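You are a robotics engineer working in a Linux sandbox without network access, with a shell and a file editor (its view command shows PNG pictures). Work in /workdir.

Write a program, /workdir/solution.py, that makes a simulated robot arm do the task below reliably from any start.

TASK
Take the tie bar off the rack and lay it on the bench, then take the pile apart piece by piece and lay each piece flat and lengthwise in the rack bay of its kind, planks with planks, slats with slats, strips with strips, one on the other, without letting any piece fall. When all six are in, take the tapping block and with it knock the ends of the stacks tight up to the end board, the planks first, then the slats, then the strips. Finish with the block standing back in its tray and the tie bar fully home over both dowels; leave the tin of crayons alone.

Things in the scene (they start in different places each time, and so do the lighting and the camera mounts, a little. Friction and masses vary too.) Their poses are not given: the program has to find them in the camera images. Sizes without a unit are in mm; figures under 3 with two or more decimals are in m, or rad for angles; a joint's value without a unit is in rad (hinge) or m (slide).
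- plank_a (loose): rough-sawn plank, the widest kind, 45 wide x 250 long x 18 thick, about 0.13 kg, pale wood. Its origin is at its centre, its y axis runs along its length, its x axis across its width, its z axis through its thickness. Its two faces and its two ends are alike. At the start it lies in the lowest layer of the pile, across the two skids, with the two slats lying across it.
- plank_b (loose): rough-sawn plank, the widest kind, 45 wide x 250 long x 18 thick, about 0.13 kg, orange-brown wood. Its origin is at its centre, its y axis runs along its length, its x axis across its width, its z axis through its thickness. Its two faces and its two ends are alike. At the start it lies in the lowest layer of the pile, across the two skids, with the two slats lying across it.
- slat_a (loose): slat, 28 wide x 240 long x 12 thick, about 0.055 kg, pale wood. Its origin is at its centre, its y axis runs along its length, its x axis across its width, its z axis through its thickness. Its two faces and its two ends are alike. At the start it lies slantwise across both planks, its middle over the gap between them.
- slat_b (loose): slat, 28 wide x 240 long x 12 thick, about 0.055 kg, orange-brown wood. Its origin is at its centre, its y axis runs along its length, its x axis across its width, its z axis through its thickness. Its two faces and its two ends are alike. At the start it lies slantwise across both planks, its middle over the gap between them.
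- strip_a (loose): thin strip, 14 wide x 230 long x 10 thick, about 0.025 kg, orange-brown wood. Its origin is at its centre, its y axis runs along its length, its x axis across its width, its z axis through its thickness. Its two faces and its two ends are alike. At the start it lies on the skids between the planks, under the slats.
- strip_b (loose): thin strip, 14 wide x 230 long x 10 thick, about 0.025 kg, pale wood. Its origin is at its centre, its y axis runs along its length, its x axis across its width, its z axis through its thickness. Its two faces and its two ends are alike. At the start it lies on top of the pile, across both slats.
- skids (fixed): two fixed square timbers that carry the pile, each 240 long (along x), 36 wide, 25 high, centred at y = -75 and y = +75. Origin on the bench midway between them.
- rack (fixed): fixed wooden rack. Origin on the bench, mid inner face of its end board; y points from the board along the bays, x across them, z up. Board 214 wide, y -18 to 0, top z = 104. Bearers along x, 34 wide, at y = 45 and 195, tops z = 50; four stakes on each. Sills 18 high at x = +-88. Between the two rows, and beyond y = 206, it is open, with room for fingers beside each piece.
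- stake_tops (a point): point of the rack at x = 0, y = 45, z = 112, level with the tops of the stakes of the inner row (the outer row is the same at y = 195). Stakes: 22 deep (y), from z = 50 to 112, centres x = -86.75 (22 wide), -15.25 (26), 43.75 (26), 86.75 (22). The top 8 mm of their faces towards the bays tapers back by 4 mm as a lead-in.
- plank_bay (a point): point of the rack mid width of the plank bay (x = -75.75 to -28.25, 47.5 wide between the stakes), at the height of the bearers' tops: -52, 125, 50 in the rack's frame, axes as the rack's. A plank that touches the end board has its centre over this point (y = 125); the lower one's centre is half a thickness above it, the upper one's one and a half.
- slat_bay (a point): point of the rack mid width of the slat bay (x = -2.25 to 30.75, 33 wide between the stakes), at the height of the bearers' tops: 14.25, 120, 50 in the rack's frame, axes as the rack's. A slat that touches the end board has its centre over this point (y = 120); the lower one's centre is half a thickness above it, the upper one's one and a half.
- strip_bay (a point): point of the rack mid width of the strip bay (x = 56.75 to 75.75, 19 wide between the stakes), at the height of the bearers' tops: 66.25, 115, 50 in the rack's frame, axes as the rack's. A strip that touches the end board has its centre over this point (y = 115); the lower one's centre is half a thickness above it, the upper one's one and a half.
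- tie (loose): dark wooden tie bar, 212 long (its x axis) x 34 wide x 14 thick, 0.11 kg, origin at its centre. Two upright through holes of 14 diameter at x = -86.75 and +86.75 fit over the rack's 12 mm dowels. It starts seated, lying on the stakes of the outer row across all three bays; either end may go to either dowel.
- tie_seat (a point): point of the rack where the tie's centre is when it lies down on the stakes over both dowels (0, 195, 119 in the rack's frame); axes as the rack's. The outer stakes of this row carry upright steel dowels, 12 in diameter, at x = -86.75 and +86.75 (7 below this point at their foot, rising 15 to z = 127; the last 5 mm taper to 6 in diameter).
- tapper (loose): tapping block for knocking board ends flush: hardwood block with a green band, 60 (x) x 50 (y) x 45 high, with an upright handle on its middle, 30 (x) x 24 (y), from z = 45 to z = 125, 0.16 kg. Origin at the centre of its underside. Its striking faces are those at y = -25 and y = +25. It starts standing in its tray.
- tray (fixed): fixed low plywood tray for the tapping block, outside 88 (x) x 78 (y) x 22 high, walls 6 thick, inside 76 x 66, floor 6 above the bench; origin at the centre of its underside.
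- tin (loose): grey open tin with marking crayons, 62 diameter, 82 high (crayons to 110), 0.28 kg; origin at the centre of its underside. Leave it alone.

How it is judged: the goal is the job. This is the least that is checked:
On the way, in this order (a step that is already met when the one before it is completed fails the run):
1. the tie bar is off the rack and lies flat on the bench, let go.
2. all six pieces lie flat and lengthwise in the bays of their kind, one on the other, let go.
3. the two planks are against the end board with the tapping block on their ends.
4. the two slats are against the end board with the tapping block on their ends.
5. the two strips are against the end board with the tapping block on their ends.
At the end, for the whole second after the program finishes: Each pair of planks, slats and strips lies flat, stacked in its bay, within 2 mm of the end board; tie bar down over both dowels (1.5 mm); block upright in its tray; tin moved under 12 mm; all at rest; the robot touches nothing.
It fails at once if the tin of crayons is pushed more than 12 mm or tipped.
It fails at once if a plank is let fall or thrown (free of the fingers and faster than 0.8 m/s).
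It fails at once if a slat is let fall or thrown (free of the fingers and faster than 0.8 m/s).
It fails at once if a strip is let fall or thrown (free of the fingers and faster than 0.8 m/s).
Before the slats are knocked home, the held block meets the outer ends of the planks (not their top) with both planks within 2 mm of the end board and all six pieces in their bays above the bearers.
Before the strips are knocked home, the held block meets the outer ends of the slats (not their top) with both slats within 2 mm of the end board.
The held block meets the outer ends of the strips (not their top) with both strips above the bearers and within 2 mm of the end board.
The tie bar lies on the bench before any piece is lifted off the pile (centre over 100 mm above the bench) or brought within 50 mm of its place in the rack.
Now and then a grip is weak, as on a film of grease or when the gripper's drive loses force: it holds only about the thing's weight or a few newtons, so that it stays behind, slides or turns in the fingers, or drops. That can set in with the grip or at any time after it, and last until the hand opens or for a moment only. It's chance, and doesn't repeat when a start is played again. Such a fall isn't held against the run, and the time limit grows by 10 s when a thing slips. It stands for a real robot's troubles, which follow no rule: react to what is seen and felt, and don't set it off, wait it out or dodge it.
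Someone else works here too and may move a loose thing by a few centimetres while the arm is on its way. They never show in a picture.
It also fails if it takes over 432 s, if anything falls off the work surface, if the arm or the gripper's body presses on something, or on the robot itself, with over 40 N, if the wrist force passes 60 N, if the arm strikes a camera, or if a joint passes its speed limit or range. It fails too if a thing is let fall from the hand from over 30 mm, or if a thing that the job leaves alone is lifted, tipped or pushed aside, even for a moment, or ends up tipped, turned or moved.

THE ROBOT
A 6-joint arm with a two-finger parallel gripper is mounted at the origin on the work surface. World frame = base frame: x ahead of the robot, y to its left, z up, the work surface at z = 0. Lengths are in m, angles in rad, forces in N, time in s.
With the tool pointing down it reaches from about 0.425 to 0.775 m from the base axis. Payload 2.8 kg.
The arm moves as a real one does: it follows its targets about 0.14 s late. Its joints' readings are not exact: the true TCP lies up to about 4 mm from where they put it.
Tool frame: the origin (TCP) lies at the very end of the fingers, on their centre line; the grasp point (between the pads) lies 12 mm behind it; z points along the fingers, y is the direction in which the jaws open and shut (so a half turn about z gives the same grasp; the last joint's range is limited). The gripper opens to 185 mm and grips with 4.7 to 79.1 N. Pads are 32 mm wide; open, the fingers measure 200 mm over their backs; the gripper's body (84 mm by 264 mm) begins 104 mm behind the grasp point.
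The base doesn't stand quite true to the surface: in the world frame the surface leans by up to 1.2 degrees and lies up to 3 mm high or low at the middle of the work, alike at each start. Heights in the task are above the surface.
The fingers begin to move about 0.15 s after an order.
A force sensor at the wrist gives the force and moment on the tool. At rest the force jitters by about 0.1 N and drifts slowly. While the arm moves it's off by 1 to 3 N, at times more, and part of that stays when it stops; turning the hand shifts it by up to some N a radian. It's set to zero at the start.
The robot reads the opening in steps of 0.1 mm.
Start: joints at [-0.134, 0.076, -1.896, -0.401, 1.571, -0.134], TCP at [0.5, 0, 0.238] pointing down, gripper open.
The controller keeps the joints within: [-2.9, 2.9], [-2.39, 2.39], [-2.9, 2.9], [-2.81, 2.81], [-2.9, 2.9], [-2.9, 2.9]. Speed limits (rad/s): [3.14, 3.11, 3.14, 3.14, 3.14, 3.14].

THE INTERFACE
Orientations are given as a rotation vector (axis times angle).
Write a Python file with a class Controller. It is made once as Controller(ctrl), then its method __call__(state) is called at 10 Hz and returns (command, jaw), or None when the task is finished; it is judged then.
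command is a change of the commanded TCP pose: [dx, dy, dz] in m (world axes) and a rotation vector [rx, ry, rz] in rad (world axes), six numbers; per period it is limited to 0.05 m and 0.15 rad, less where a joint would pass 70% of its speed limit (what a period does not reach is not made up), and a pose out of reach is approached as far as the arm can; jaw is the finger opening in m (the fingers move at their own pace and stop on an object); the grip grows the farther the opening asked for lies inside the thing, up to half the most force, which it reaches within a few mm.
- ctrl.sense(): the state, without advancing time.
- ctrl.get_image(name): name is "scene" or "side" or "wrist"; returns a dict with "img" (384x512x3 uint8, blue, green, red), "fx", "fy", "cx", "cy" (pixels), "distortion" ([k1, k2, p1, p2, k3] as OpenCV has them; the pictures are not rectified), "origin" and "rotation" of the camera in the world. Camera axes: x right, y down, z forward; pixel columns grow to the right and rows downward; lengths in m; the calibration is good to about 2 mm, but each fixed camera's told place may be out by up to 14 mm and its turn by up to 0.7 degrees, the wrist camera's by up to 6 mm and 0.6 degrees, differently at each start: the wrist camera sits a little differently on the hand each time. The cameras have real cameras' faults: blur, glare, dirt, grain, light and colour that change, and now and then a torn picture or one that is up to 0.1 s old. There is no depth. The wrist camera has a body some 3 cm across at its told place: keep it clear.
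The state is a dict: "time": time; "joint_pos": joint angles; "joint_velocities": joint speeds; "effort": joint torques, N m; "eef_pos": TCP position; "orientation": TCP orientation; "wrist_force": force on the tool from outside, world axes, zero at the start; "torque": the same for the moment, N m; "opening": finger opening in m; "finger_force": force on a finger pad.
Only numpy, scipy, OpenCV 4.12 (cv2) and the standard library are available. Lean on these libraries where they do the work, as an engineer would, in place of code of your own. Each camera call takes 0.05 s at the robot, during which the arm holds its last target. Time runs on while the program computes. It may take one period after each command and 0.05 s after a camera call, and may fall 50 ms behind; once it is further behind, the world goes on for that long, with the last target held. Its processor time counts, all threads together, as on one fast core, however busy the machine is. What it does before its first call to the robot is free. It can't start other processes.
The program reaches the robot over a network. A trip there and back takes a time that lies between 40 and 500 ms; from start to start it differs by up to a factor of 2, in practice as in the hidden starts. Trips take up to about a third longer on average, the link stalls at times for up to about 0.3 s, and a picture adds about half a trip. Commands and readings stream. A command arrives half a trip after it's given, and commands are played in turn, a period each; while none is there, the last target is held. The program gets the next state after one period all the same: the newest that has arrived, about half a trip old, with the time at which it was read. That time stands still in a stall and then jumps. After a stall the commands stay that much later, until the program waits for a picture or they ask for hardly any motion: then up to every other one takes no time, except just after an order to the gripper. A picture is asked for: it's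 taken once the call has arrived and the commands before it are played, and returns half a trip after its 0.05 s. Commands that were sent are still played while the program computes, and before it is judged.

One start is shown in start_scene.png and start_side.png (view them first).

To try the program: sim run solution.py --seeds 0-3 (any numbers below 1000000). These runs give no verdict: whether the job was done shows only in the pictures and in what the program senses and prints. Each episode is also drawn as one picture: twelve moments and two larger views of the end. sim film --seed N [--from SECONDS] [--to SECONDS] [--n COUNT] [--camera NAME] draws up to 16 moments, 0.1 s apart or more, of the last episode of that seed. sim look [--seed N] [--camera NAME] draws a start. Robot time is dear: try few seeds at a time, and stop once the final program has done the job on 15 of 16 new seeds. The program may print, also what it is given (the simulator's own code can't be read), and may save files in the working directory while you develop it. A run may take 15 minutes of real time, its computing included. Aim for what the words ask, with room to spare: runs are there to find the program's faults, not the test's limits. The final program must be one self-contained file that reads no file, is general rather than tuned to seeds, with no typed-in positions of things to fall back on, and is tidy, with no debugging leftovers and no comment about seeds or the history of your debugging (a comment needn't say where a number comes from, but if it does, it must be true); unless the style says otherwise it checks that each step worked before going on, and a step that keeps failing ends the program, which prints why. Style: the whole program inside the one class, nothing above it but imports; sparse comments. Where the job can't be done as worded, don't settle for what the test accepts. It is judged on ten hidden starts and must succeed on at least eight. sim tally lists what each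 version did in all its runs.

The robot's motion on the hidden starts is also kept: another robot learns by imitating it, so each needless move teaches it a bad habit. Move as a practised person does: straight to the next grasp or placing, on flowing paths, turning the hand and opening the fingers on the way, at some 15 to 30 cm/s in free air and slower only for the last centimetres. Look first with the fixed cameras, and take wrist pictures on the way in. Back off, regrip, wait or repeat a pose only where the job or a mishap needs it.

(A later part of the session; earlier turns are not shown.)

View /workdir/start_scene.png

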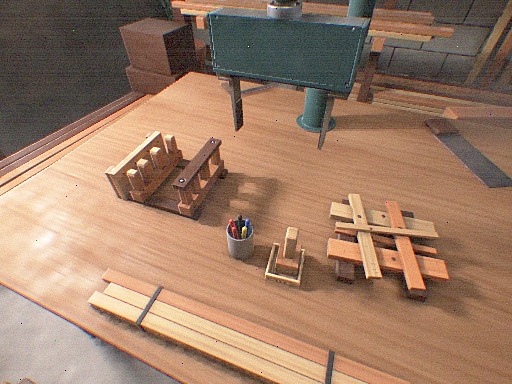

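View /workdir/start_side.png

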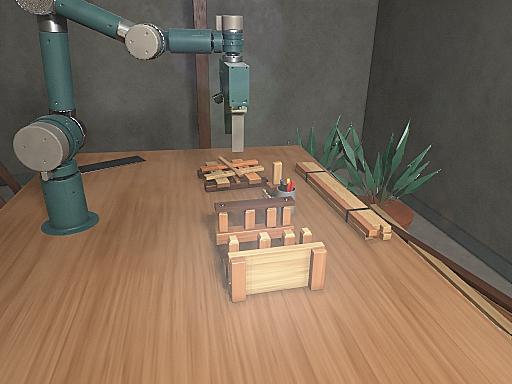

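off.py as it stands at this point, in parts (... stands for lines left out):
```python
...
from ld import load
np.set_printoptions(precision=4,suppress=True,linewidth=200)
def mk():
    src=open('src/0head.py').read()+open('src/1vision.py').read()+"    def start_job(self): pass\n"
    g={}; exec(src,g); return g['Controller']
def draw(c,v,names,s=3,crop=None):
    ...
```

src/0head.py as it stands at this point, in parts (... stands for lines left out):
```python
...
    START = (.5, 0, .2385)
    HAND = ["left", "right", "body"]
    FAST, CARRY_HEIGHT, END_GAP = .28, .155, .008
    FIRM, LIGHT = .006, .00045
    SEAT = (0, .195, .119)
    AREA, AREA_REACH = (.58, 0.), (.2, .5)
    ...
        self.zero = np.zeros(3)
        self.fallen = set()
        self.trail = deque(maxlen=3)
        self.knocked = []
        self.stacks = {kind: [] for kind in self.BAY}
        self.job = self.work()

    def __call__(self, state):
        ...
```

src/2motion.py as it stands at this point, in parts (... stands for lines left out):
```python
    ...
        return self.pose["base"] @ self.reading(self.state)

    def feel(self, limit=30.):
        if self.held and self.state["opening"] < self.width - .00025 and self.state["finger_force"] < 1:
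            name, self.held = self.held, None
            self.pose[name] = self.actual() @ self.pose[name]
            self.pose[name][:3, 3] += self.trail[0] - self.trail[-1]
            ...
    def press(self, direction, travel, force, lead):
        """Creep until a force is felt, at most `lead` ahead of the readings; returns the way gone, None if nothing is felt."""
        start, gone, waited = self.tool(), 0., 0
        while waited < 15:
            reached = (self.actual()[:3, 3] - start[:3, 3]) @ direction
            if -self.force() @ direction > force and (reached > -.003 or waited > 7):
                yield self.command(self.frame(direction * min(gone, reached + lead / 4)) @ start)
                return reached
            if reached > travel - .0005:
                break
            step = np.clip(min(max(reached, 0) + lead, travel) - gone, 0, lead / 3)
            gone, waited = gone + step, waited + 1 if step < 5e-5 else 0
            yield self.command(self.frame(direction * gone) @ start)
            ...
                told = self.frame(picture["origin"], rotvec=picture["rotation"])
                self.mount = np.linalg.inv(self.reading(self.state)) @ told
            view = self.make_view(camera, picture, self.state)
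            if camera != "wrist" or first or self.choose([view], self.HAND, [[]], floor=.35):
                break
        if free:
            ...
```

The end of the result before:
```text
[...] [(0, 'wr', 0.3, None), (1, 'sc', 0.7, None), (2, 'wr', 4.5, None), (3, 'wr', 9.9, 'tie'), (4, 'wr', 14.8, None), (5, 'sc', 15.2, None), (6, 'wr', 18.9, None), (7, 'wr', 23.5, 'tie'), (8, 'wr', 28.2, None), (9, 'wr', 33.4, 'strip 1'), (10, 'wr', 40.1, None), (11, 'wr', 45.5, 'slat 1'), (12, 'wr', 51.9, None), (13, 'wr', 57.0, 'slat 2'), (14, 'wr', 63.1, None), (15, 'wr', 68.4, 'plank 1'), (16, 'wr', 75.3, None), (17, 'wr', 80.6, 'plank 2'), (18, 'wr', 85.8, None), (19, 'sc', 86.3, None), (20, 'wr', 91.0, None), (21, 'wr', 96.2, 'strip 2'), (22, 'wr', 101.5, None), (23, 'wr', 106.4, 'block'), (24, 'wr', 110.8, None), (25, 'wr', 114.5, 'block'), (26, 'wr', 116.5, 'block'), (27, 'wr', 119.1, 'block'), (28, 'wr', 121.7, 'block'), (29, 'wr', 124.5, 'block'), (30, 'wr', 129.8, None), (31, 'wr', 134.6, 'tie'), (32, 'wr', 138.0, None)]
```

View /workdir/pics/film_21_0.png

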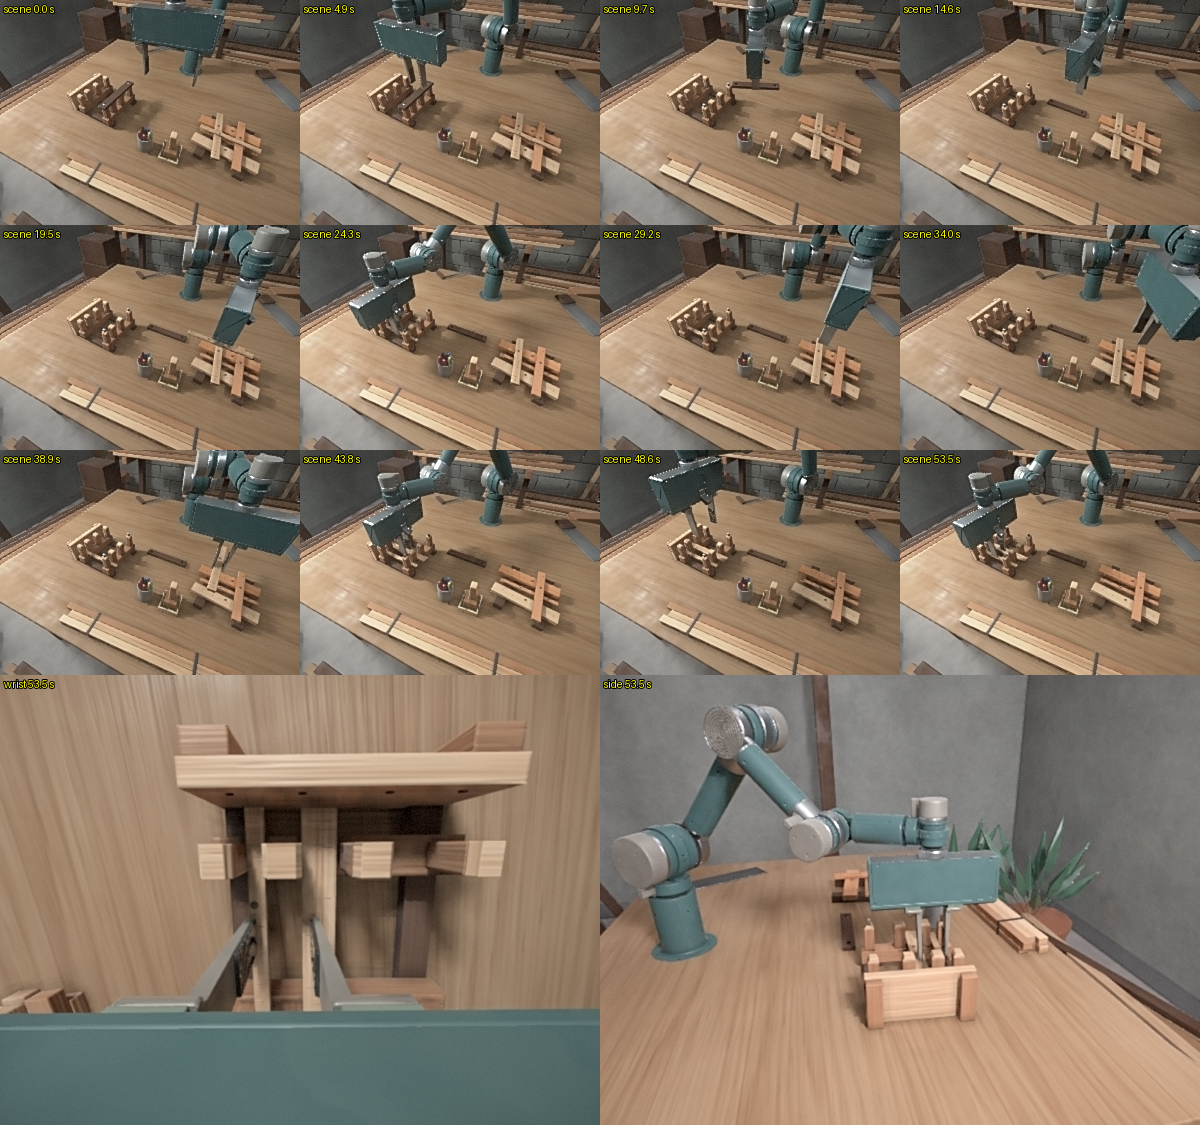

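```bash
cd /workdir; python3 ov.py d/run_9818_1609.pkl 2 22 23 24; cp pics/a.png pics/b.png; python3 ov.py d/run_9641_1704.pkl 20 22 23 30
```

View /workdir/pics/b.png

View /workdir/pics/a.png

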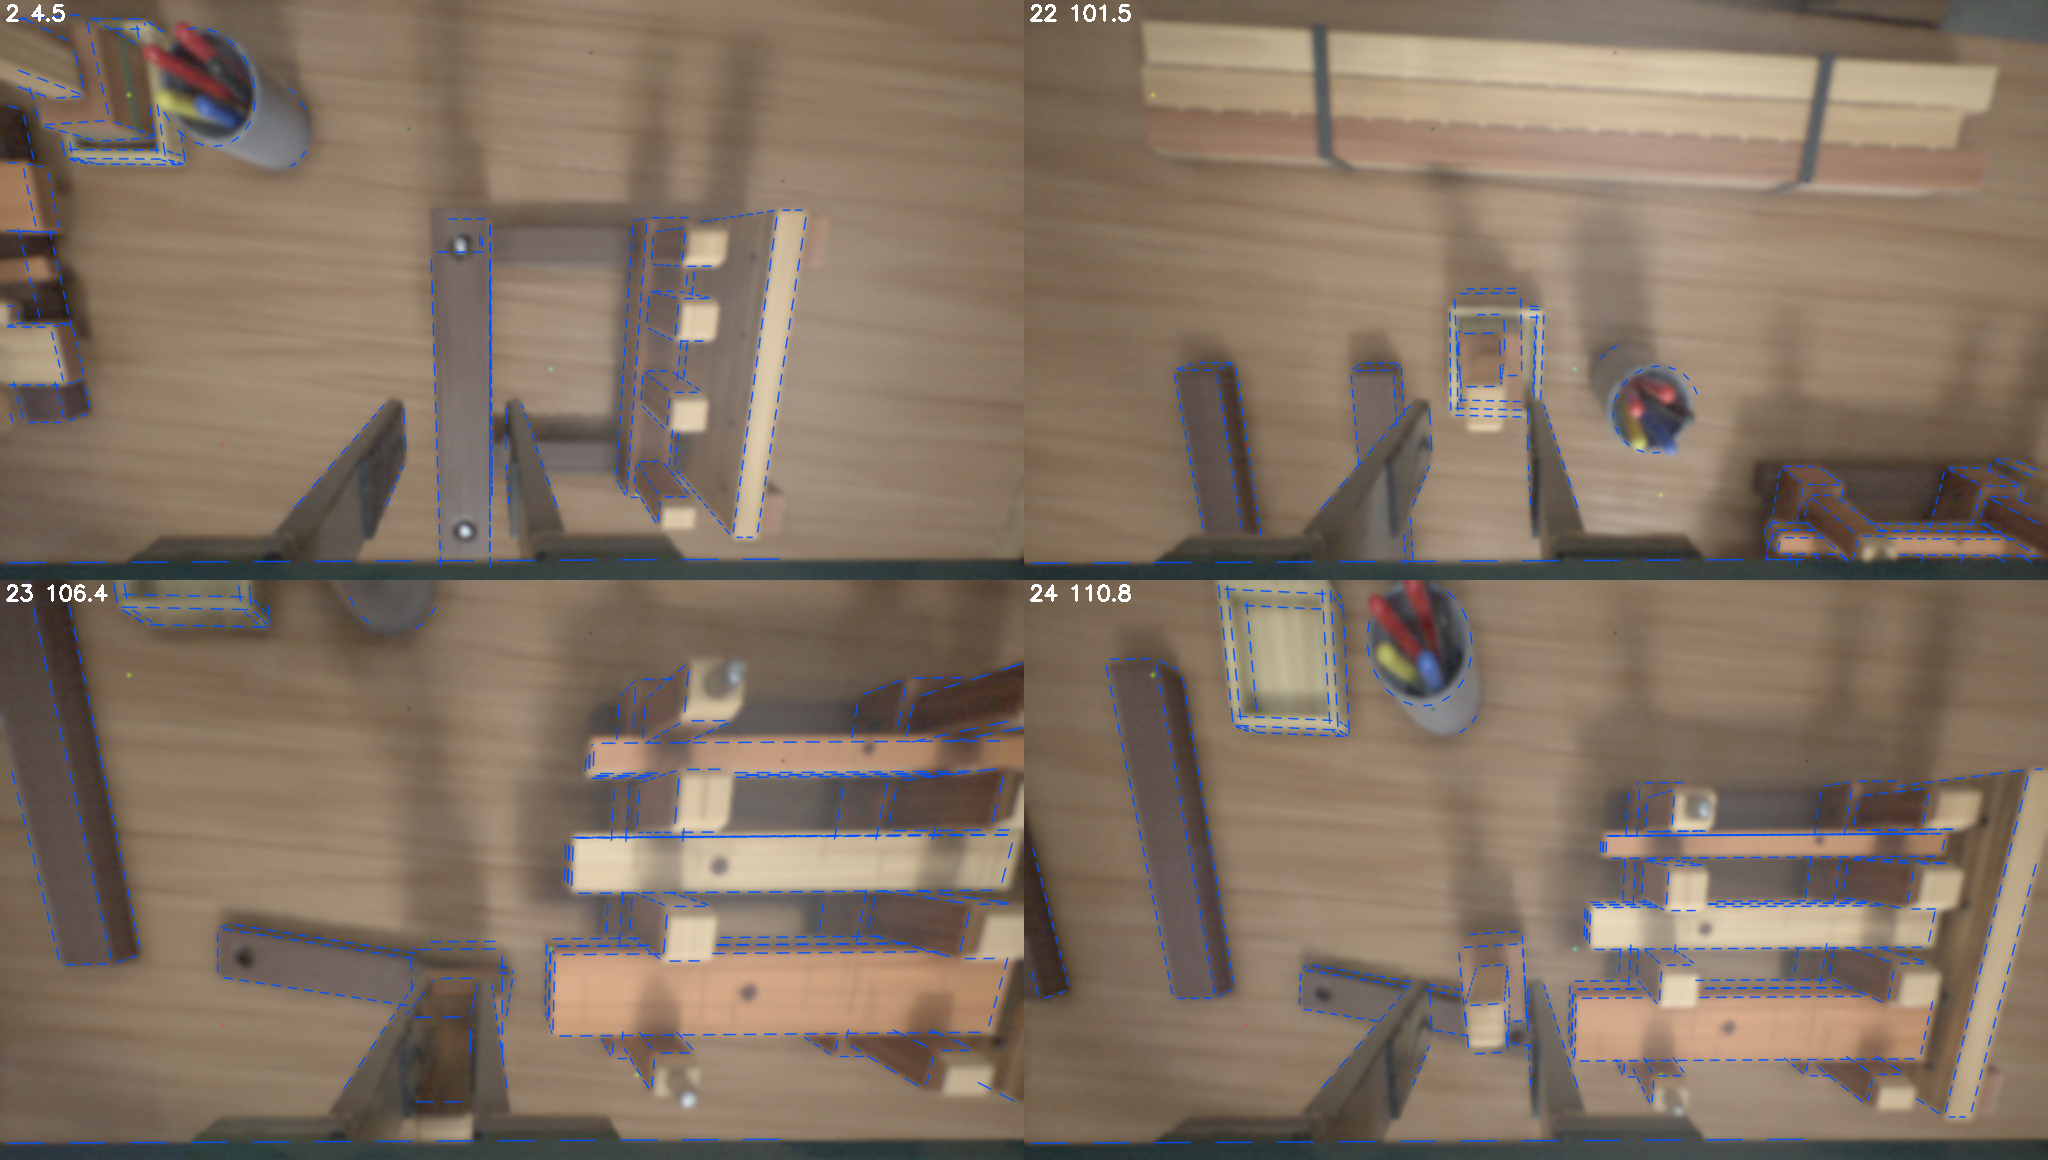

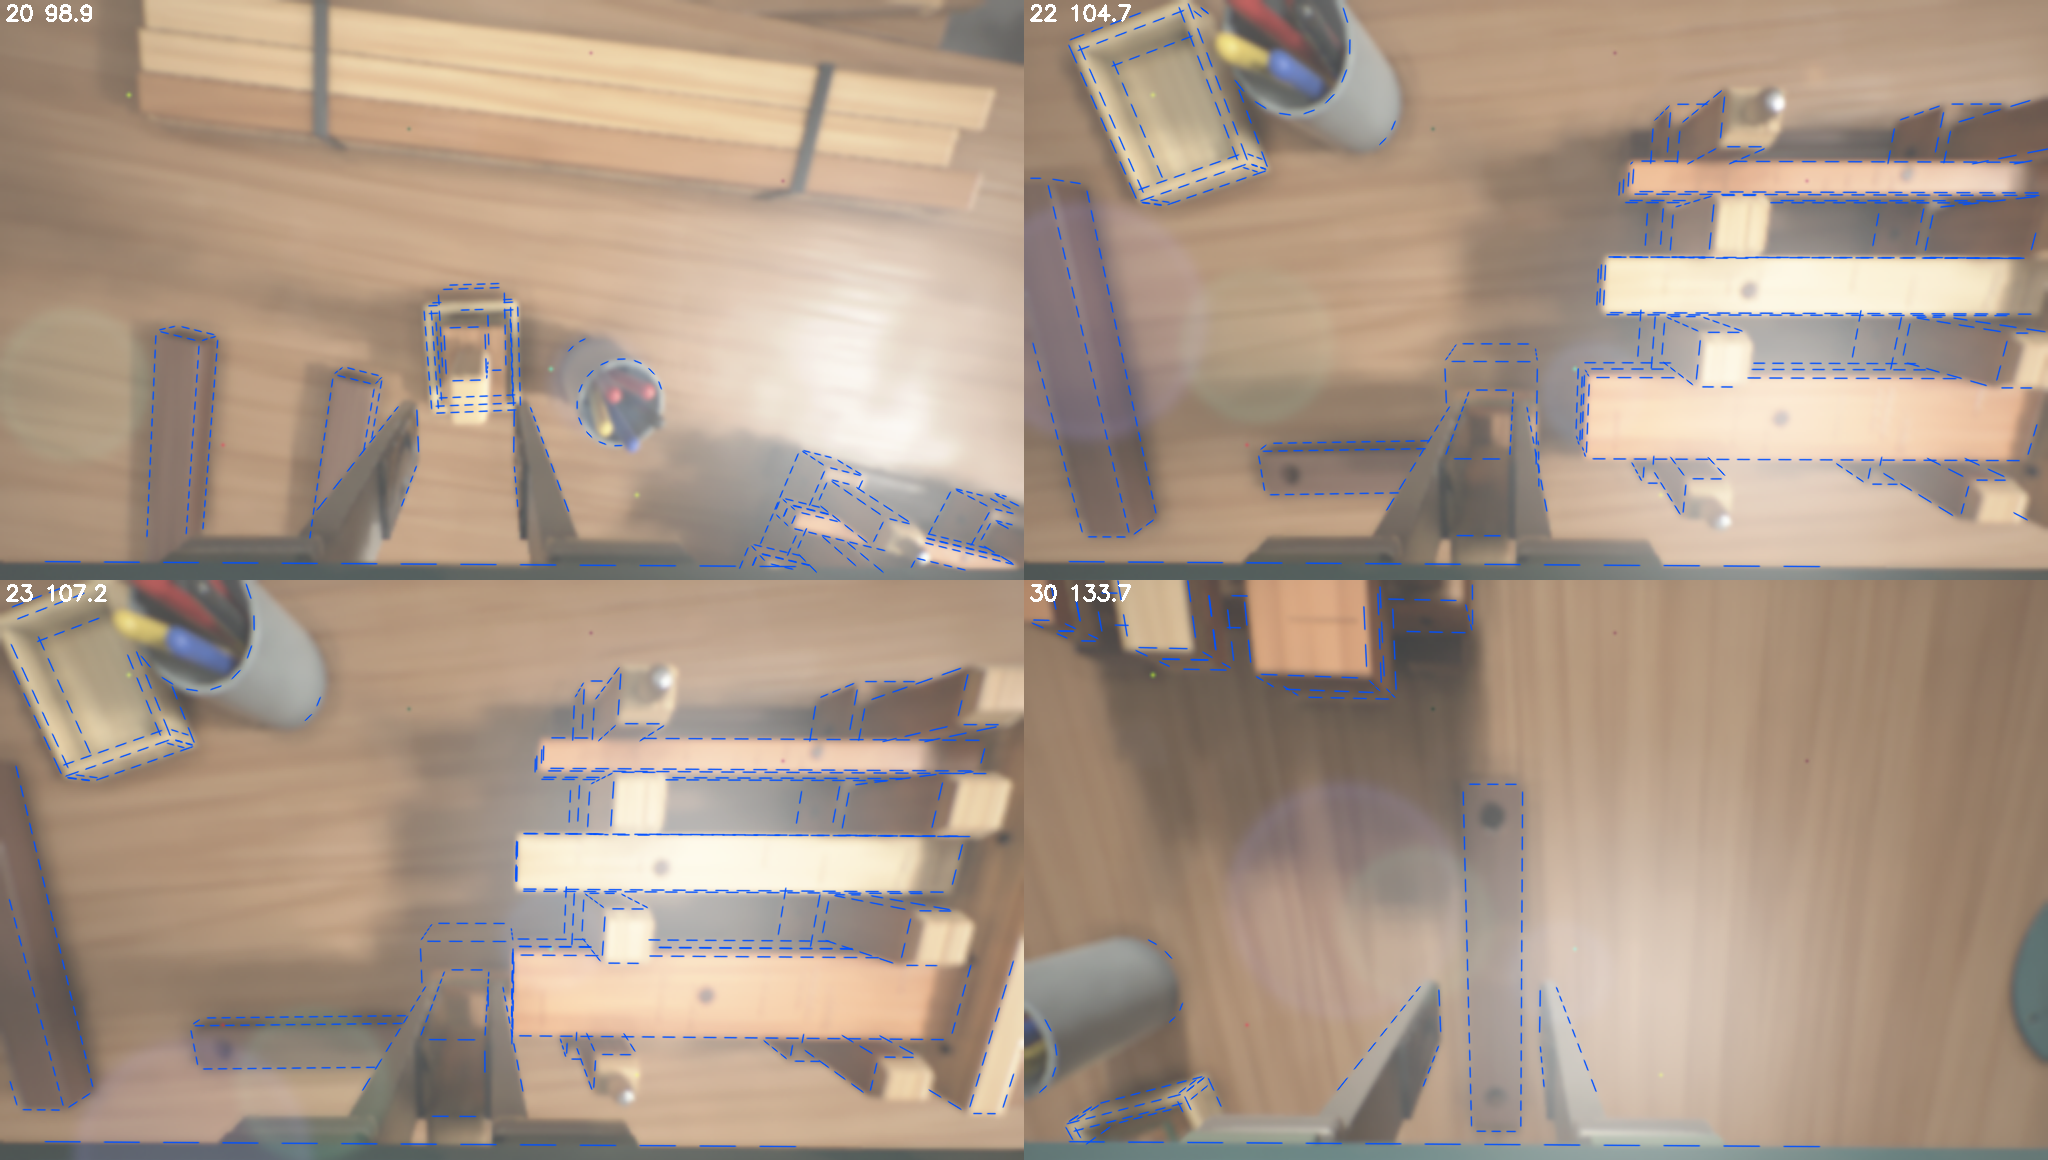

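```bash
cd /workdir; python3 - <<'E'
def rep(s,a,b,n=1):
    assert s.count(a)>=1,a
    return s.replace(a,b)
def cut(s,a,b,new):
    i=s.index(a); j=s.index(b,i) if b else len(s); return s[:i]+new+s[j:]
s=open('src/1vision.py').read()
s=rep(s,'''        return SimpleNamespace(camera=camera, K=K, told=told, tool=tool, opening=opening, held=self.held,
                               image=cv2.transform(image, self.COLOURS), raw=image)
''','''        return SimpleNamespace(camera=camera, K=K, told=told, tool=tool, opening=opening, held=self.held,
                               raw=image, image=self.even_contrast(cv2.transform(image, self.COLOURS)))

    @staticmethod
    def even_contrast(image):
        """Scale a picture so that a just clear edge is a step of 1, in shade and in glare alike."""
        small = cv2.resize(image, (128, 96), interpolation=cv2.INTER_AREA)
        mean = cv2.GaussianBlur(small, (0, 0), 2.5)
        steps = np.dstack([image[3::4, 2::4] - image[1::4, 2::4], image[2::4, 3::4] - image[2::4, 1::4]])
        grain = cv2.medianBlur(np.uint8(np.minimum(8 * np.linalg.norm(steps, axis=2), 255)), 13) / np.float32(8)
        unit = np.clip(cv2.GaussianBlur(2 * grain, (0, 0), 2), 2, .06 * (mean[..., 0] + 25))
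        return (image - cv2.resize(cv2.GaussianBlur(mean, (0, 0), 4), (512, 384))) / cv2.resize(unit, (512, 384))[..., None]
''')
s=rep(s,'''        step = np.linalg.norm(profile[:, 2:] - profile[:, :-2], axis=2)
        return step / (profile[:, :, 0].mean(1, keepdims=True) + 25)''','''        return np.linalg.norm(profile[:, 2:] - profile[:, :-2], axis=2)''')
s=rep(s,"step = step / (step + .12)","step = step / (step + 2)")
s=rep(s,"mid / (mid + .3)","mid / (mid + 5)")
s=rep(s,"(mid[best] ** 2 + .06 ** 2)","(mid[best] ** 2 + 1)")
s=rep(s,"(step / (step + .12) - .4)","(step / (step + 2) - .4)")
s=rep(s,"normal=normal[keep], variance=variance[keep])","normal=normal[keep], variance=variance[keep], weight=count[keep] ** -.5)")
s=rep(s,'''            owner, variance = (np.concatenate([getattr(f[1], k) for f in found]) for k in ("owner", "variance"))''',
'''            owner, variance, weight = (np.concatenate([getattr(f[1], k) for f in found])
                                       for k in ("owner", "variance", "weight"))''')
s=rep(s,'''        seen = clear * np.exp(-.5 * (error / .9) ** 2)
        return {name: seen[owner == k].sum() / ((owner == k).sum() + 2) for k, name in enumerate(names)}''',
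'''        seen = weight * clear * np.exp(-.5 * (error / .9) ** 2)
        if known:
            seen *= 1 - np.concatenate([self.explained(edges, target, known[v.camera]) for v, edges, target, _ in found])
        return {name: seen[owner == k].sum() / (weight[owner == k].sum() + .5) for k, name in enumerate(names)}

    @staticmethod
    def explained(edges, pixels, known):
        """Which matched pixels lie on a parallel edge of some other thing."""
        d = pixels[:, None] - known.uv
        return ((np.abs((d * known.normal).sum(2)) < 1.3) & (np.abs(edges.normal @ known.normal.T) > .985)
                & (np.linalg.norm(d, axis=2) < np.linalg.norm(known.along, axis=1) + 2)).any(1)''')
s=rep(s,"def fit(self, views, names, reach=0):","def fit(self, views, names, reach=0, known=None):")
s=rep(s,'''    def layer(self, view, height, ignore):
        """Log colours with a mask''','''    def layer(self, view, image, height, ignore):
        """The picture with a mask''')
s=rep(s,'''        colour = cv2.transform(np.log(view.raw + 25), self.COLOURS)
        return np.dstack([colour, free])''','''        return np.dstack([image, free])''')
s=rep(s,"self.layer(view, height, ignore)\n        corner","self.layer(view, cv2.transform(np.log(view.raw + 25), self.COLOURS), height, ignore)\n        corner")
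s=rep(s,"[self.layer(view, height, ignore) for","[self.layer(view, view.image, height, ignore) for")
s=rep(s,"rack = [(-107, 107, -18, 0, 0, 104)]","rack = [(-107, 107, -18, 0, 0, 104), (-103, -73, 0, 228, 0, 18), (73, 103, 0, 228, 0, 18)]")
s=cut(s,'        for name in ("tie", *self.PILE):','        return models','''        for name in ("tie", *self.PILE):
            holes = [e for x in (-86.75, 86.75) for e in circle((x, 0, 7), 7.3, 6)] if name == "tie" else []
            models[name] = self.model([np.outer(self.SIZE[self.kind(name)], (-500, 500)).ravel()], lines=holes)
''')
s=rep(s,"        ring = [(31.4 * np.cos(a), 31.4 * np.sin(a)) for a in np.linspace(0, 2 * np.pi, 17)]\n","")
s=rep(s,"lines=[((*p, z), (*q, z)) for p, q in zip(ring, ring[1:]) for z in (0, 82)]","lines=circle((0, 0, 0), 31.4, 16) + circle((0, 0, 82), 31.4, 16)")
s=rep(s,'''    def build_models(self):
''','''    def build_models(self):
        def circle(centre, radius, sides):
            angles = np.linspace(0, 2 * np.pi, sides + 1)
            return list(itertools.pairwise(centre + radius * np.c_[np.cos(angles), np.sin(angles), 0 * angles]))

''')
s=rep(s,"options, reach=0, floor=0.):","options, reach=0, floor=0., known=None):")
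s=rep(s,"self.fit(views, names, reach).values()","self.fit(views, names, reach, known).values()")
s=rep(s,"    def shake(self, views, name, step, reach=0):","    def shake(self, views, name, step, reach=0, floor=0.):")
s=rep(s,"repeat=2)], reach)","repeat=2)], reach, floor)")
s=cut(s,"    def coincides(",None,'''    def fits_there(self, name, pose):
        """Whether a long thing can lie so without being inside something else."""
        length, width, thickness = self.SIZE[self.kind(name)]
        underside = self.apply(pose, [(x, 0, -thickness / 2) for x in np.linspace(-.45, .45, 19) * length])
        return (underside[:, 2] - self.height_under(underside, self.others(name), width / 2 - .005)).min() > -.007

    def relocate(self, view, name):
        """Find a level thing afresh near its last place, since someone may have moved it."""
        T = self.pose[name]
        before = self.snapshot()
        score = self.choose([view], [name], [[(name, T, self.RESTING)]], 2, .3)
        unmoved = self.snapshot()
        self.restore(before)
        if name == "block":
            found = self.rectangles([view], (.030, .024), T[2, 3] + .125, T[:2, 3], (.05, .05),
                                    self.yaw(T) + np.radians(np.arange(-24, 25, 4)))
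            poses = [self.frame((x, y, T[2, 3]), yaw) for _, x, y, yaw in found]
        else:
            size = self.SIZE[self.kind(name)]
            found = self.rectangles([view], size, T[2, 3] + size[2] / 2, T[:2, 3], (.06, .06),
                                    self.yaw(T) + np.radians(np.arange(-30, 31, 2)))
            poses = [self.frame((x, y, T[2, 3]), yaw) for merit, x, y, yaw in found if merit > found[0][0] - .15]
            poses = [p for p in poses if self.fits_there(name, p)]
        moved = self.choose([view], [name], [[(name, p, self.RESTING)] for p in poses], floor=max(score + .05, .35))
        if not moved:
            self.restore(unmoved)
        return max(score, moved)

    def find_fallen(self, views, name, centre):
        """Find a thing that has left the hand, level or leaning on something, by edges that nothing else explains."""
        self.pose.pop(name, None)
        known = {view.camera: self.visible_edges(view, self.bodies()) for view in views}
        if name == "block":
            found = self.rectangles(views, (.030, .024), .128, centre, (.12, .12), self.ANY_YAW[::4], count=8)
            options = [[(name, self.frame((x, y, .003), yaw), (.02, .02, .004, .03, .03, .1))] for _, x, y, yaw in found]
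            return self.choose(views, [name], options, 2, .3, known)
        size = self.SIZE[self.kind(name)]
        eye = self.camera_pose(views[0])[:3, 3]
        poses = []
        for base in (0, .035, .07, .112):
            for _, x, y, yaw in self.rectangles(views[:1], size, base + size[2], centre, (.15, .15), self.ANY_YAW, count=8):
                sight = np.array([x, y, base + size[2]]) - eye
                pose = level = self.frame((x, y, base + size[2] / 2), yaw)
                for _ in range(2):
                    top = eye + sight * (pose[2, 3] + size[2] / 2 - eye[2]) / sight[2]
                    pose = self.lying(name, *top[:2], yaw, size[2])
                for p in (pose, level):
                    ends = self.apply(p, [(-.1, 0, 0), (.1, 0, 0)])
                    if self.fits_there(name, p) and all(np.abs(ends - e).max() > .005 for _, e in poses):
                        poses.append((p, ends))
        return self.choose(views, [name], [[(name, p, self.ASKEW)] for p, _ in poses], 2, .35, known)

''')
open('src/1vision.py','w').write(s)

s=open('src/0head.py').read()
s=rep(s,".006, .00045",".006, .0003")
s=rep(s,"    SEATED =","    ASKEW = (.01, .01, .004, .04, .04, .05)\n    SEATED =")
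s=rep(s,"        self.knocked = []\n","        self.knocked = []\n        self.origin = self.place = None\n")
open('src/0head.py','w').write(s)

s=open('src/2motion.py').read()
s=rep(s,'''        if self.held and self.state["opening"] < self.width - .00025 and self.state["finger_force"] < 1:
''','''        if self.held and self.state["finger_force"] < 2:
            self.jaw = self.width - self.FIRM
        if self.held and self.state["opening"] < self.width - .002:
''')
s=rep(s,"min(max(reached, 0) + lead, travel)","min(reached + lead, travel)")
s=rep(s,"waited < 15","waited < 20")
s=rep(s,"self.choose([view], self.HAND, [[]], floor=.35)","self.choose([view], self.HAND, [[]], floor=.3)")
open('src/2motion.py','w').write(s)

s=open('src/3job.py').read()
s=cut(s,"        before = self.snapshot()\n        score = self.fit([view], [name])[name]","    # ---- taking",'''        before = self.snapshot()
        options = [[(name, c @ T, (.003, .0002, .003, .003, .05, .005))] for c in changes]
        shifted = self.choose([view], [name], options)
        change, after = np.linalg.inv(T) @ self.pose[name], self.snapshot()
        self.restore(before)
        steady = self.fit([view], [name])[name]
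        if shifted > max(steady + .1, .35) and (np.linalg.norm(change[:3, 3]) > .005 or abs(change[2, 0]) > .05):
            self.restore(after)
            return True
        return False

''')
s=cut(s,"    def see_target(","    def take(",'''    def see_target(self, name):
        for _ in range(2):
            view = yield from self.look()
            if name in self.fallen:
                self.orient(view)
                self.cov[self.slot(name), self.slot(name)] += np.diag(np.square(self.NUDGED))
                seen = self.choose([view], [name], [[]], 3, .3)
            elif name == "tie" and self.tie_is_home():
                seen = self.choose([view], ["rack", "tie"], [[]], 4, .3)
            elif name == "block" and self.block_is_home():
                self.orient(view, "tray", "block")
                seen = self.shake([view], "tray", .005) and self.shake([view], "block", .005, floor=.3)
            else:
                scores = self.orient(view, name)
                seen = self.relocate(view, name)
                for other in self.PILE:
                    if other in scores and self.pose[other][2, 3] > self.pose[name][2, 3] - .006:
                        self.relocate(view, other)
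            if seen:
                return
        raise self.Mishap(f"the {name} is not where it was")

''')
s=rep(s,"        inside = np.linalg.inv(self.tool()) @ self.pose[name]\n","        self.origin = self.pose[name]\n        inside = np.linalg.inv(self.tool()) @ self.origin\n")
s=rep(s,"(self.raised(goal, .0005), .04), limit=20)","(self.raised(goal, .001), .04), limit=30)")
s=rep(s,".005, 3, .002)",".005, 2.5, .0015)")
s=rep(s,"landed < -.003","landed < -.004")
s=rep(s,"(reached > -.003","(reached > -.003") if 0 else s
s=cut(s,"    def persist(","    def back_off",'''    def persist(self, name, deliver, done):
        """Take a thing and deliver it; after a mishap, find out where it is and go on from there."""
        for _ in range(6):
            self.origin = None
            try:
                if self.held != name:
                    yield from self.take(name)
                yield from deliver()
                return
            except self.Mishap as mishap:
                print(f"{self.state['time']:.1f} s: {mishap}")
                reason = mishap
            try:
                yield from self.back_off(name)
            except self.Mishap as mishap:
                print(f"{self.state['time']:.1f} s: {mishap}")
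            if self.held != name:
                yield from self.search(name)
                if done():
                    self.fallen.discard(name)
                    return
        raise self.Stuck(f"still no success with the {name}: {reason}")

''')
s=rep(s,"            yield from self.pause(0)\n","")
s=rep(s,'''            if self.find_fallen([wrist, scene], name, last[:2, 3]):
''','''            views = [wrist, scene]
            likely = [p for p in (last, self.origin) if p is not None and np.linalg.norm(p[:3, 3] - last[:3, 3]) < .05
                      and (name == "block" or self.rests(name, p))]
            bay = [self.place @ self.frame((x, 0, 0)) for x in (-.016, -.008, 0, .008) if self.place is not None
                   and np.linalg.norm(self.place[:2, 3] - last[:2, 3]) < .06]
            if (self.choose(views, [name], [[(name, p, self.ASKEW)] for p in likely], 2, .6)
                    or self.find_fallen(views, name, last[:2, 3])
                    or self.choose(views, [name], [[(name, p, self.ASKEW)] for p in likely + bay], 2, .4)):
''')
s=rep(s,'''        def deliver():
''','''        self.place = self.pose["rack"] @ local

        def deliver():
''').replace("self.END_GAP)\n\n        self.place","self.END_GAP)\n        self.place")
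s=rep(s,"        self.stacks[kind].append(name)\n","        self.stacks[kind].append(name)\n        self.place = None\n")
s=rep(s,'''self.others("tie")).min()
''','''self.others("tie")).min()
            room = min(room, np.linalg.norm(line - knocking, axis=1).min() - .02)
''').replace('''            room = self.room(self.apply(place, np.outer(np.linspace(-.1, .1, 7), (1, 0, 0))),''','''            line = self.apply(place, np.outer(np.linspace(-.1, .1, 7), (1, 0, 0)))
            room = self.room(line,''').replace('''        best = None
        for radius, bearing in itertools.product((.43,''','''        knocking = self.apply(self.pose["rack"], (self.BAY["plank"], .3, 0))
        best = None
        for radius, bearing in itertools.product((.425,''').replace("min(room, .08) - .5 * radius","min(room, .06) - radius")
s=rep(s,'aside = .008 if kind == "strip" else 0','aside = 0 if kind == "slat" else .007')
s=rep(s,'''len(self.knocked) == 3
                                and self.lies_at("block", self.tray_place(), (.01, .01, .004)))''','''len(self.knocked) == 3 and self.block_is_home())''')
s=rep(s,'''    def seat_tie(''','''    def block_is_home(self):
        d = np.linalg.inv(self.pose["tray"]) @ self.pose["block"]
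        return np.abs(d[:2, 3]).max() < .014 and abs(d[2, 3] - .006) < .005 and d[2, 2] > .997

    def seat_tie(''')
s=rep(s,"(self.striking(kind, 0), .035)","(self.striking(kind, 0), .035)")
open('src/3job.py','w').write(s)
s=open('src/1vision.py').read()
s=rep(s,'''    def fits_there(self, name, pose):
        """Whether a long thing can lie so without being inside something else."""
''','''    def headroom(self, name, pose):
        """Least height of a long thing over what is beneath it: none if it rests there, negative if it is inside."""
''').replace("width / 2 - .005)).min() > -.007","width / 2 - .005)).min()").replace("self.fits_there(name, p)","self.headroom(name, p) > -.007")
open('src/1vision.py','w').write(s)
s=open('src/3job.py').read()
s=rep(s,'(name == "block" or self.rests(name, p))','(p[2, 3] if name == "block" else self.headroom(name, p)) < .008')
open('src/3job.py','w').write(s)
E
sh build.sh; python3 t4.py
cat > t5.py <<'E'
from ov import *
C=full()
def drive(g):
    try:
        while True: next(g)
    except StopIteration: return True
    except Exception as e: return repr(e)
for f in sys.argv[1:]:
    S=replay(f); print(f)
    for i,p in enumerate(S[2:],2):
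        if p['camera']!='wrist': continue
        c,v=setup(C,p,False); T=c.pose['base']@v.tool; c.target=v.tool
        h=c.fit([v],c.HAND); out='%2d hand %.2f'%(i,np.mean(list(h.values())))
        if p['held']:
            if c.near('rack',.3): out+=' rack %.2f'%c.fit([v],['rack'],5)['rack']
            b=c.snapshot(); s=c.fit([v],[c.held]); c.restore(b); out+=' %s %.2f'%(c.held,s[c.held])+' slid %s'%c.check_hold(v)
        else:
            n=min([n for n in c.pose if n in c.PILE or n in('tie','block')],key=lambda n:np.linalg.norm(c.pose[n][:2,3]-T[:2,3])-c.pose[n][2,3]*.1)
            P=c.pose[n]; t=time.time()
            def look(*a,**k):
                yield 0; return v
            c.look=look; r=drive(c.see_target(n)); d=np.linalg.inv(P)@c.pose[n]; t=time.time()-t
            out+=' see %s %s %.2f %s t%.2f'%(n,r,c.fit([v],[n])[n],show(d)[[0,1,5]],t)
        print(out)
E
python3 t5.py d/run_9641_1704.pkl d/run_9818_1609.pkl d/run_9943_1380.pkl; python3 ov.py d/run_9837_1720.pkl 2 5 13 17
```

View /workdir/pics/a.png

```text
2.9 {'rack': 0.57, 'skids': 0.45, 'tray': 0.68, 'block': 0.52, 'tin': 0.64, 'body': 0.75, 'left': 0.75, 'right': 0.83, 'tie': 0.71, 'strip 1': 0.58, 'slat 1': 0.56, 'slat 2': 0.55, 'plank 1': 0.64, 'plank 2': 0.52} [666.63  84.91   2.92] [663.53  85.59   2.97] [675.64 -22.02] [424.48 -21.   -92.83]
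3.2 {'rack': 0.56, 'skids': 0.46, 'tray': 0.65, 'block': 0.48, 'tin': 0.61, 'body': 0.8, 'left': 0.85, 'right': 0.82, 'tie': 0.65, 'strip 1': 0.74, 'slat 1': 0.72, 'slat 2': 0.58, 'plank 1': 0.72, 'plank 2': 0.65} [676.65  82.97   5.03] [677.62  85.35   7.47] [670.71 -30.78] [407.31 121.33 -73.41]
3.0 {'rack': 0.54, 'skids': 0.49, 'tray': 0.7, 'block': 0.47, 'tin': 0.68, 'body': 0.78, 'left': 0.84, 'right': 0.87, 'tie': 0.68, 'strip 1': 0.72, 'slat 1': 0.61, 'slat 2': 0.65, 'plank 1': 0.73, 'plank 2': 0.52} [672.51  88.18  11.16] [672.82  87.17   8.25] [671.88 -23.88] [424.32 -24.01 -93.24]
2.7 {'rack': 0.67, 'skids': 0.44, 'tray': 0.66, 'block': 0.46, 'tin': 0.33, 'body': 0.79, 'left': 0.87, 'right': 0.86, 'tie': 0.66, 'strip 1': 0.77, 'slat 1': 0.64, 'slat 2': 0.64, 'plank 1': 0.71, 'plank 2': 0.71} [673.04  85.37  10.02] [674.93  83.27   8.18] [666.46 -28.36] [402.52 136.38 -71.28]
2.9 {'rack': 0.7, 'skids': 0.52, 'tray': 0.36, 'block': 0.27, 'tin': 0.39, 'body': 0.79, 'left': 0.91, 'right': 0.87, 'tie': 0.71, 'strip 1': 0.71, 'slat 1': 0.61, 'slat 2': 0.6, 'plank 1': 0.7, 'plank 2': 0.72} [679.8   78.29  95.85] [676.67  77.8   97.19] [668.3  -31.22] [424.99  -3.35 -90.45]
2.8 {'rack': 0.59, 'skids': 0.47, 'tray': 0.58, 'block': 0.51, 'tin': 0.54, 'body': 0.81, 'left': 0.86, 'right': 0.89, 'tie': 0.73, 'strip 1': 0.72, 'slat 1': 0.59, 'slat 2': 0.62, 'plank 1': 0.72, 'plank 2': 0.59} [672.88 -36.15  -1.91] [667.42 -40.52  -2.56] [677.3   81.57] [424.73 -15.07 -92.03]
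d/run_9641_1704.pkl
 2 hand 0.71 see tie True 0.62 [-0.21  0.04 -0.14] t0.05
 3 hand 0.74 rack 0.21 tie 0.47 slid False
 4 hand 0.67 see strip 1 True 0.84 [ 0.31 -1.88  0.36] t0.19
 5 hand 0.74 rack 0.63 strip 1 0.85 slid False
 6 hand 0.66 see slat 1 True 0.81 [-1.39  0.33  0.04] t0.28
 7 hand 0.78 rack 0.60 slat 1 0.88 slid False
 8 hand 0.64 see slat 2 True 0.83 [-0.21 -0.96  0.14] t0.13
 9 hand 0.77 rack 0.58 slat 2 0.75 slid False
10 hand 0.61 see plank 1 True 0.89 [ 0.91 -0.13 -0.01] t0.44
11 hand 0.74 rack 0.52 plank 1 0.74 slid False
12 hand 0.68 see plank 1 True 0.75 [1.32 1.18 0.02] t0.16
14 hand 0.60 see plank 2 True 0.90 [ 1.12  0.09 -0.  ] t0.24
15 hand 0.77 rack 0.53 plank 2 0.84 slid False
16 hand 0.73 see plank 2 True 0.70 [ 1.11  1.33 -0.  ] t0.13
18 hand 0.74 see strip 2 True 0.86 [-0.52 -0.37  0.52] t0.14
19 hand 0.77 rack 0.63 strip 2 0.65 slid False
20 hand 0.77 see block True 0.60 [2.41 0.87 0.01] t0.44
21 hand 0.57 rack 0.42 block 0.27 slid False
22 hand 0.57 rack 0.43 block 0.28 slid False
23 hand 0.59 rack 0.47 block 0.29 slid False
24 hand 0.50 rack 0.45 block 0.25 slid False
25 hand 0.64 see block True 0.59 [-27.51   0.58  -4.52] t0.19
26 hand 0.58 rack 0.44 block 0.41 slid False
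27 hand 0.58 rack 0.52 block 0.38 slid False
28 hand 0.58 rack 0.46 block 0.39 slid False
29 hand 0.68 block 0.43 slid False
30 hand 0.81 see tie True 0.35 [ 5.82  0.09 -0.03] t0.18
31 hand 0.82 see tie True 0.47 [ 2.79  0.47 -0.12] t0.21
32 hand 0.78 see tie True 0.54 [0.92 1.92 0.44] t0.16
34 hand 0.81 see tie True 0.40 [1.42 0.37 0.17] t0.20
35 hand 0.82 see tie True 0.52 [ 0.09 -0.31  0.37] t0.16
36 hand 0.78 see tie True 0.60 [-0.63 -1.2   0.42] t0.16
38 hand 0.81 see tie True 0.38 [0.97 0.58 0.17] t0.22
39 hand 0.83 see tie True 0.52 [-0.45 -0.14  0.45] t0.23
40 hand 0.79 see tie True 0.57 [-1.46 -1.23  0.35] t0.19
42 hand 0.82 see tie True 0.52 [ 2.14 -0.68  0.33] t0.22
43 hand 0.83 see tie True 0.50 [ 1.57 -1.29  0.35] t0.17
44 hand 0.79 see tie True 0.58 [ 0.7  -1.93  0.48] t0.18
46 hand 0.80 see tie True 0.37 [0.65 0.7  0.11] t0.22
47 hand 0.82 see tie True 0.51 [-0.64  0.06  0.36] t0.24
48 hand 0.79 see tie True 0.55 [-1.56 -0.92  0.24] t0.18
50 hand 0.83 see tie True 0.51 [ 2.52 -0.89  0.45] t0.23
51 hand 0.83 see tie True 0.46 [ 2.14 -1.68  0.42] t0.24
52 hand 0.78 see tie True 0.58 [ 1.13 -2.3   0.48] t0.18
d/run_9818_1609.pkl
 2 hand 0.77 see tie True 0.58 [ 0.09  0.05 -0.11] t0.04
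 3 hand 0.62 rack 0.30 tie 0.31 slid False
 4 hand 0.75 see tie True 0.75 [22.67 -1.89 -0.36] t0.14
 6 hand 0.72 see tie True 0.57 [-1.66  1.04 -0.44] t0.15
 7 hand 0.60 rack 0.32 tie 0.49 slid False
 8 hand 0.71 see strip 1 True 0.84 [-0.22 -0.22  0.09] t0.14
 9 hand 0.62 rack 0.56 strip 1 0.78 slid False
10 hand 0.71 see slat 1 True 0.80 [-0.47  0.34  0.38] t0.26
11 hand 0.61 rack 0.52 slat 1 0.81 slid False
12 hand 0.68 see slat 2 True 0.84 [-0.49 -0.34  0.01] t0.16
13 hand 0.63 rack 0.51 slat 2 0.79 slid False
14 hand 0.66 see plank 1 True 0.90 [-1.22  0.25 -0.21] t0.40
15 hand 0.70 rack 0.48 plank 1 0.68 slid True
16 hand 0.61 see plank 2 True 0.85 [0.71 0.16 0.12] t0.35
17 hand 0.70 rack 0.52 plank 2 0.83 slid False
18 hand 0.78 see plank 2 True 0.82 [1.33 0.91 0.17] t0.17
20 hand 0.65 see strip 2 True 0.80 [ 1.75 -0.47  0.03] t0.16
21 hand 0.59 rack 0.53 strip 2 0.72 slid False
22 hand 0.77 see block True 0.51 [-4.38  2.05 -0.32] t0.45
23 hand 0.72 rack 0.42 block 0.30 slid False
24 hand 0.71 see block True 0.52 [-27.53  -1.91   4.45] t0.22
25 hand 0.71 rack 0.44 block 0.60 slid False
26 hand 0.66 rack 0.44 block 0.53 slid False
27 hand 0.70 rack 0.47 block 0.55 slid False
28 hand 0.74 rack 0.50 block 0.63 slid False
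29 hand 0.74 block 0.50 slid False
30 hand 0.73 see tie True 0.60 [  1.36 -12.32  -5.7 ] t0.24
31 hand 0.72 rack 0.47 tie 0.59 slid False
32 hand 0.82 see tie True 0.64 [ 0.62 -0.16 -0.11] t0.05
d/run_9943_1380.pkl
 2 hand 0.76 see tie True 0.58 [-0.1   0.24 -0.01] t0.04
 3 hand 0.72 rack 0.28 tie 0.49 slid False
 4 hand 0.69 see strip 1 True 0.79 [ 1.28 -1.44  0.48] t0.21
 5 hand 0.74 rack 0.61 strip 1 0.71 slid False
 6 hand 0.70 see slat 1 True 0.53 [ 0.01  0.54 -0.3 ] t0.29
 8 hand 0.63 see slat 1 True 0.71 [-0.45  0.52  0.09] t0.29
 9 hand 0.76 rack 0.52 slat 1 0.73 slid False
10 hand 0.76 see slat 1 True 0.81 [-0.59  1.76  0.05] t0.21
12 hand 0.70 see slat 1 True 0.72 [ 0.   -0.03 -0.4 ] t0.18
Traceback (most recent call last):
  File "/workdir/t4.py", line 16, in <module>
    c=C(F(P,st)); t=time.time(); list(c.survey()); t=time.time()-t
                                 ~~~~^^^^^^^^^^^^
  File "<string>", line 759, in survey
Controller.Stuck: cannot make out the rack
```

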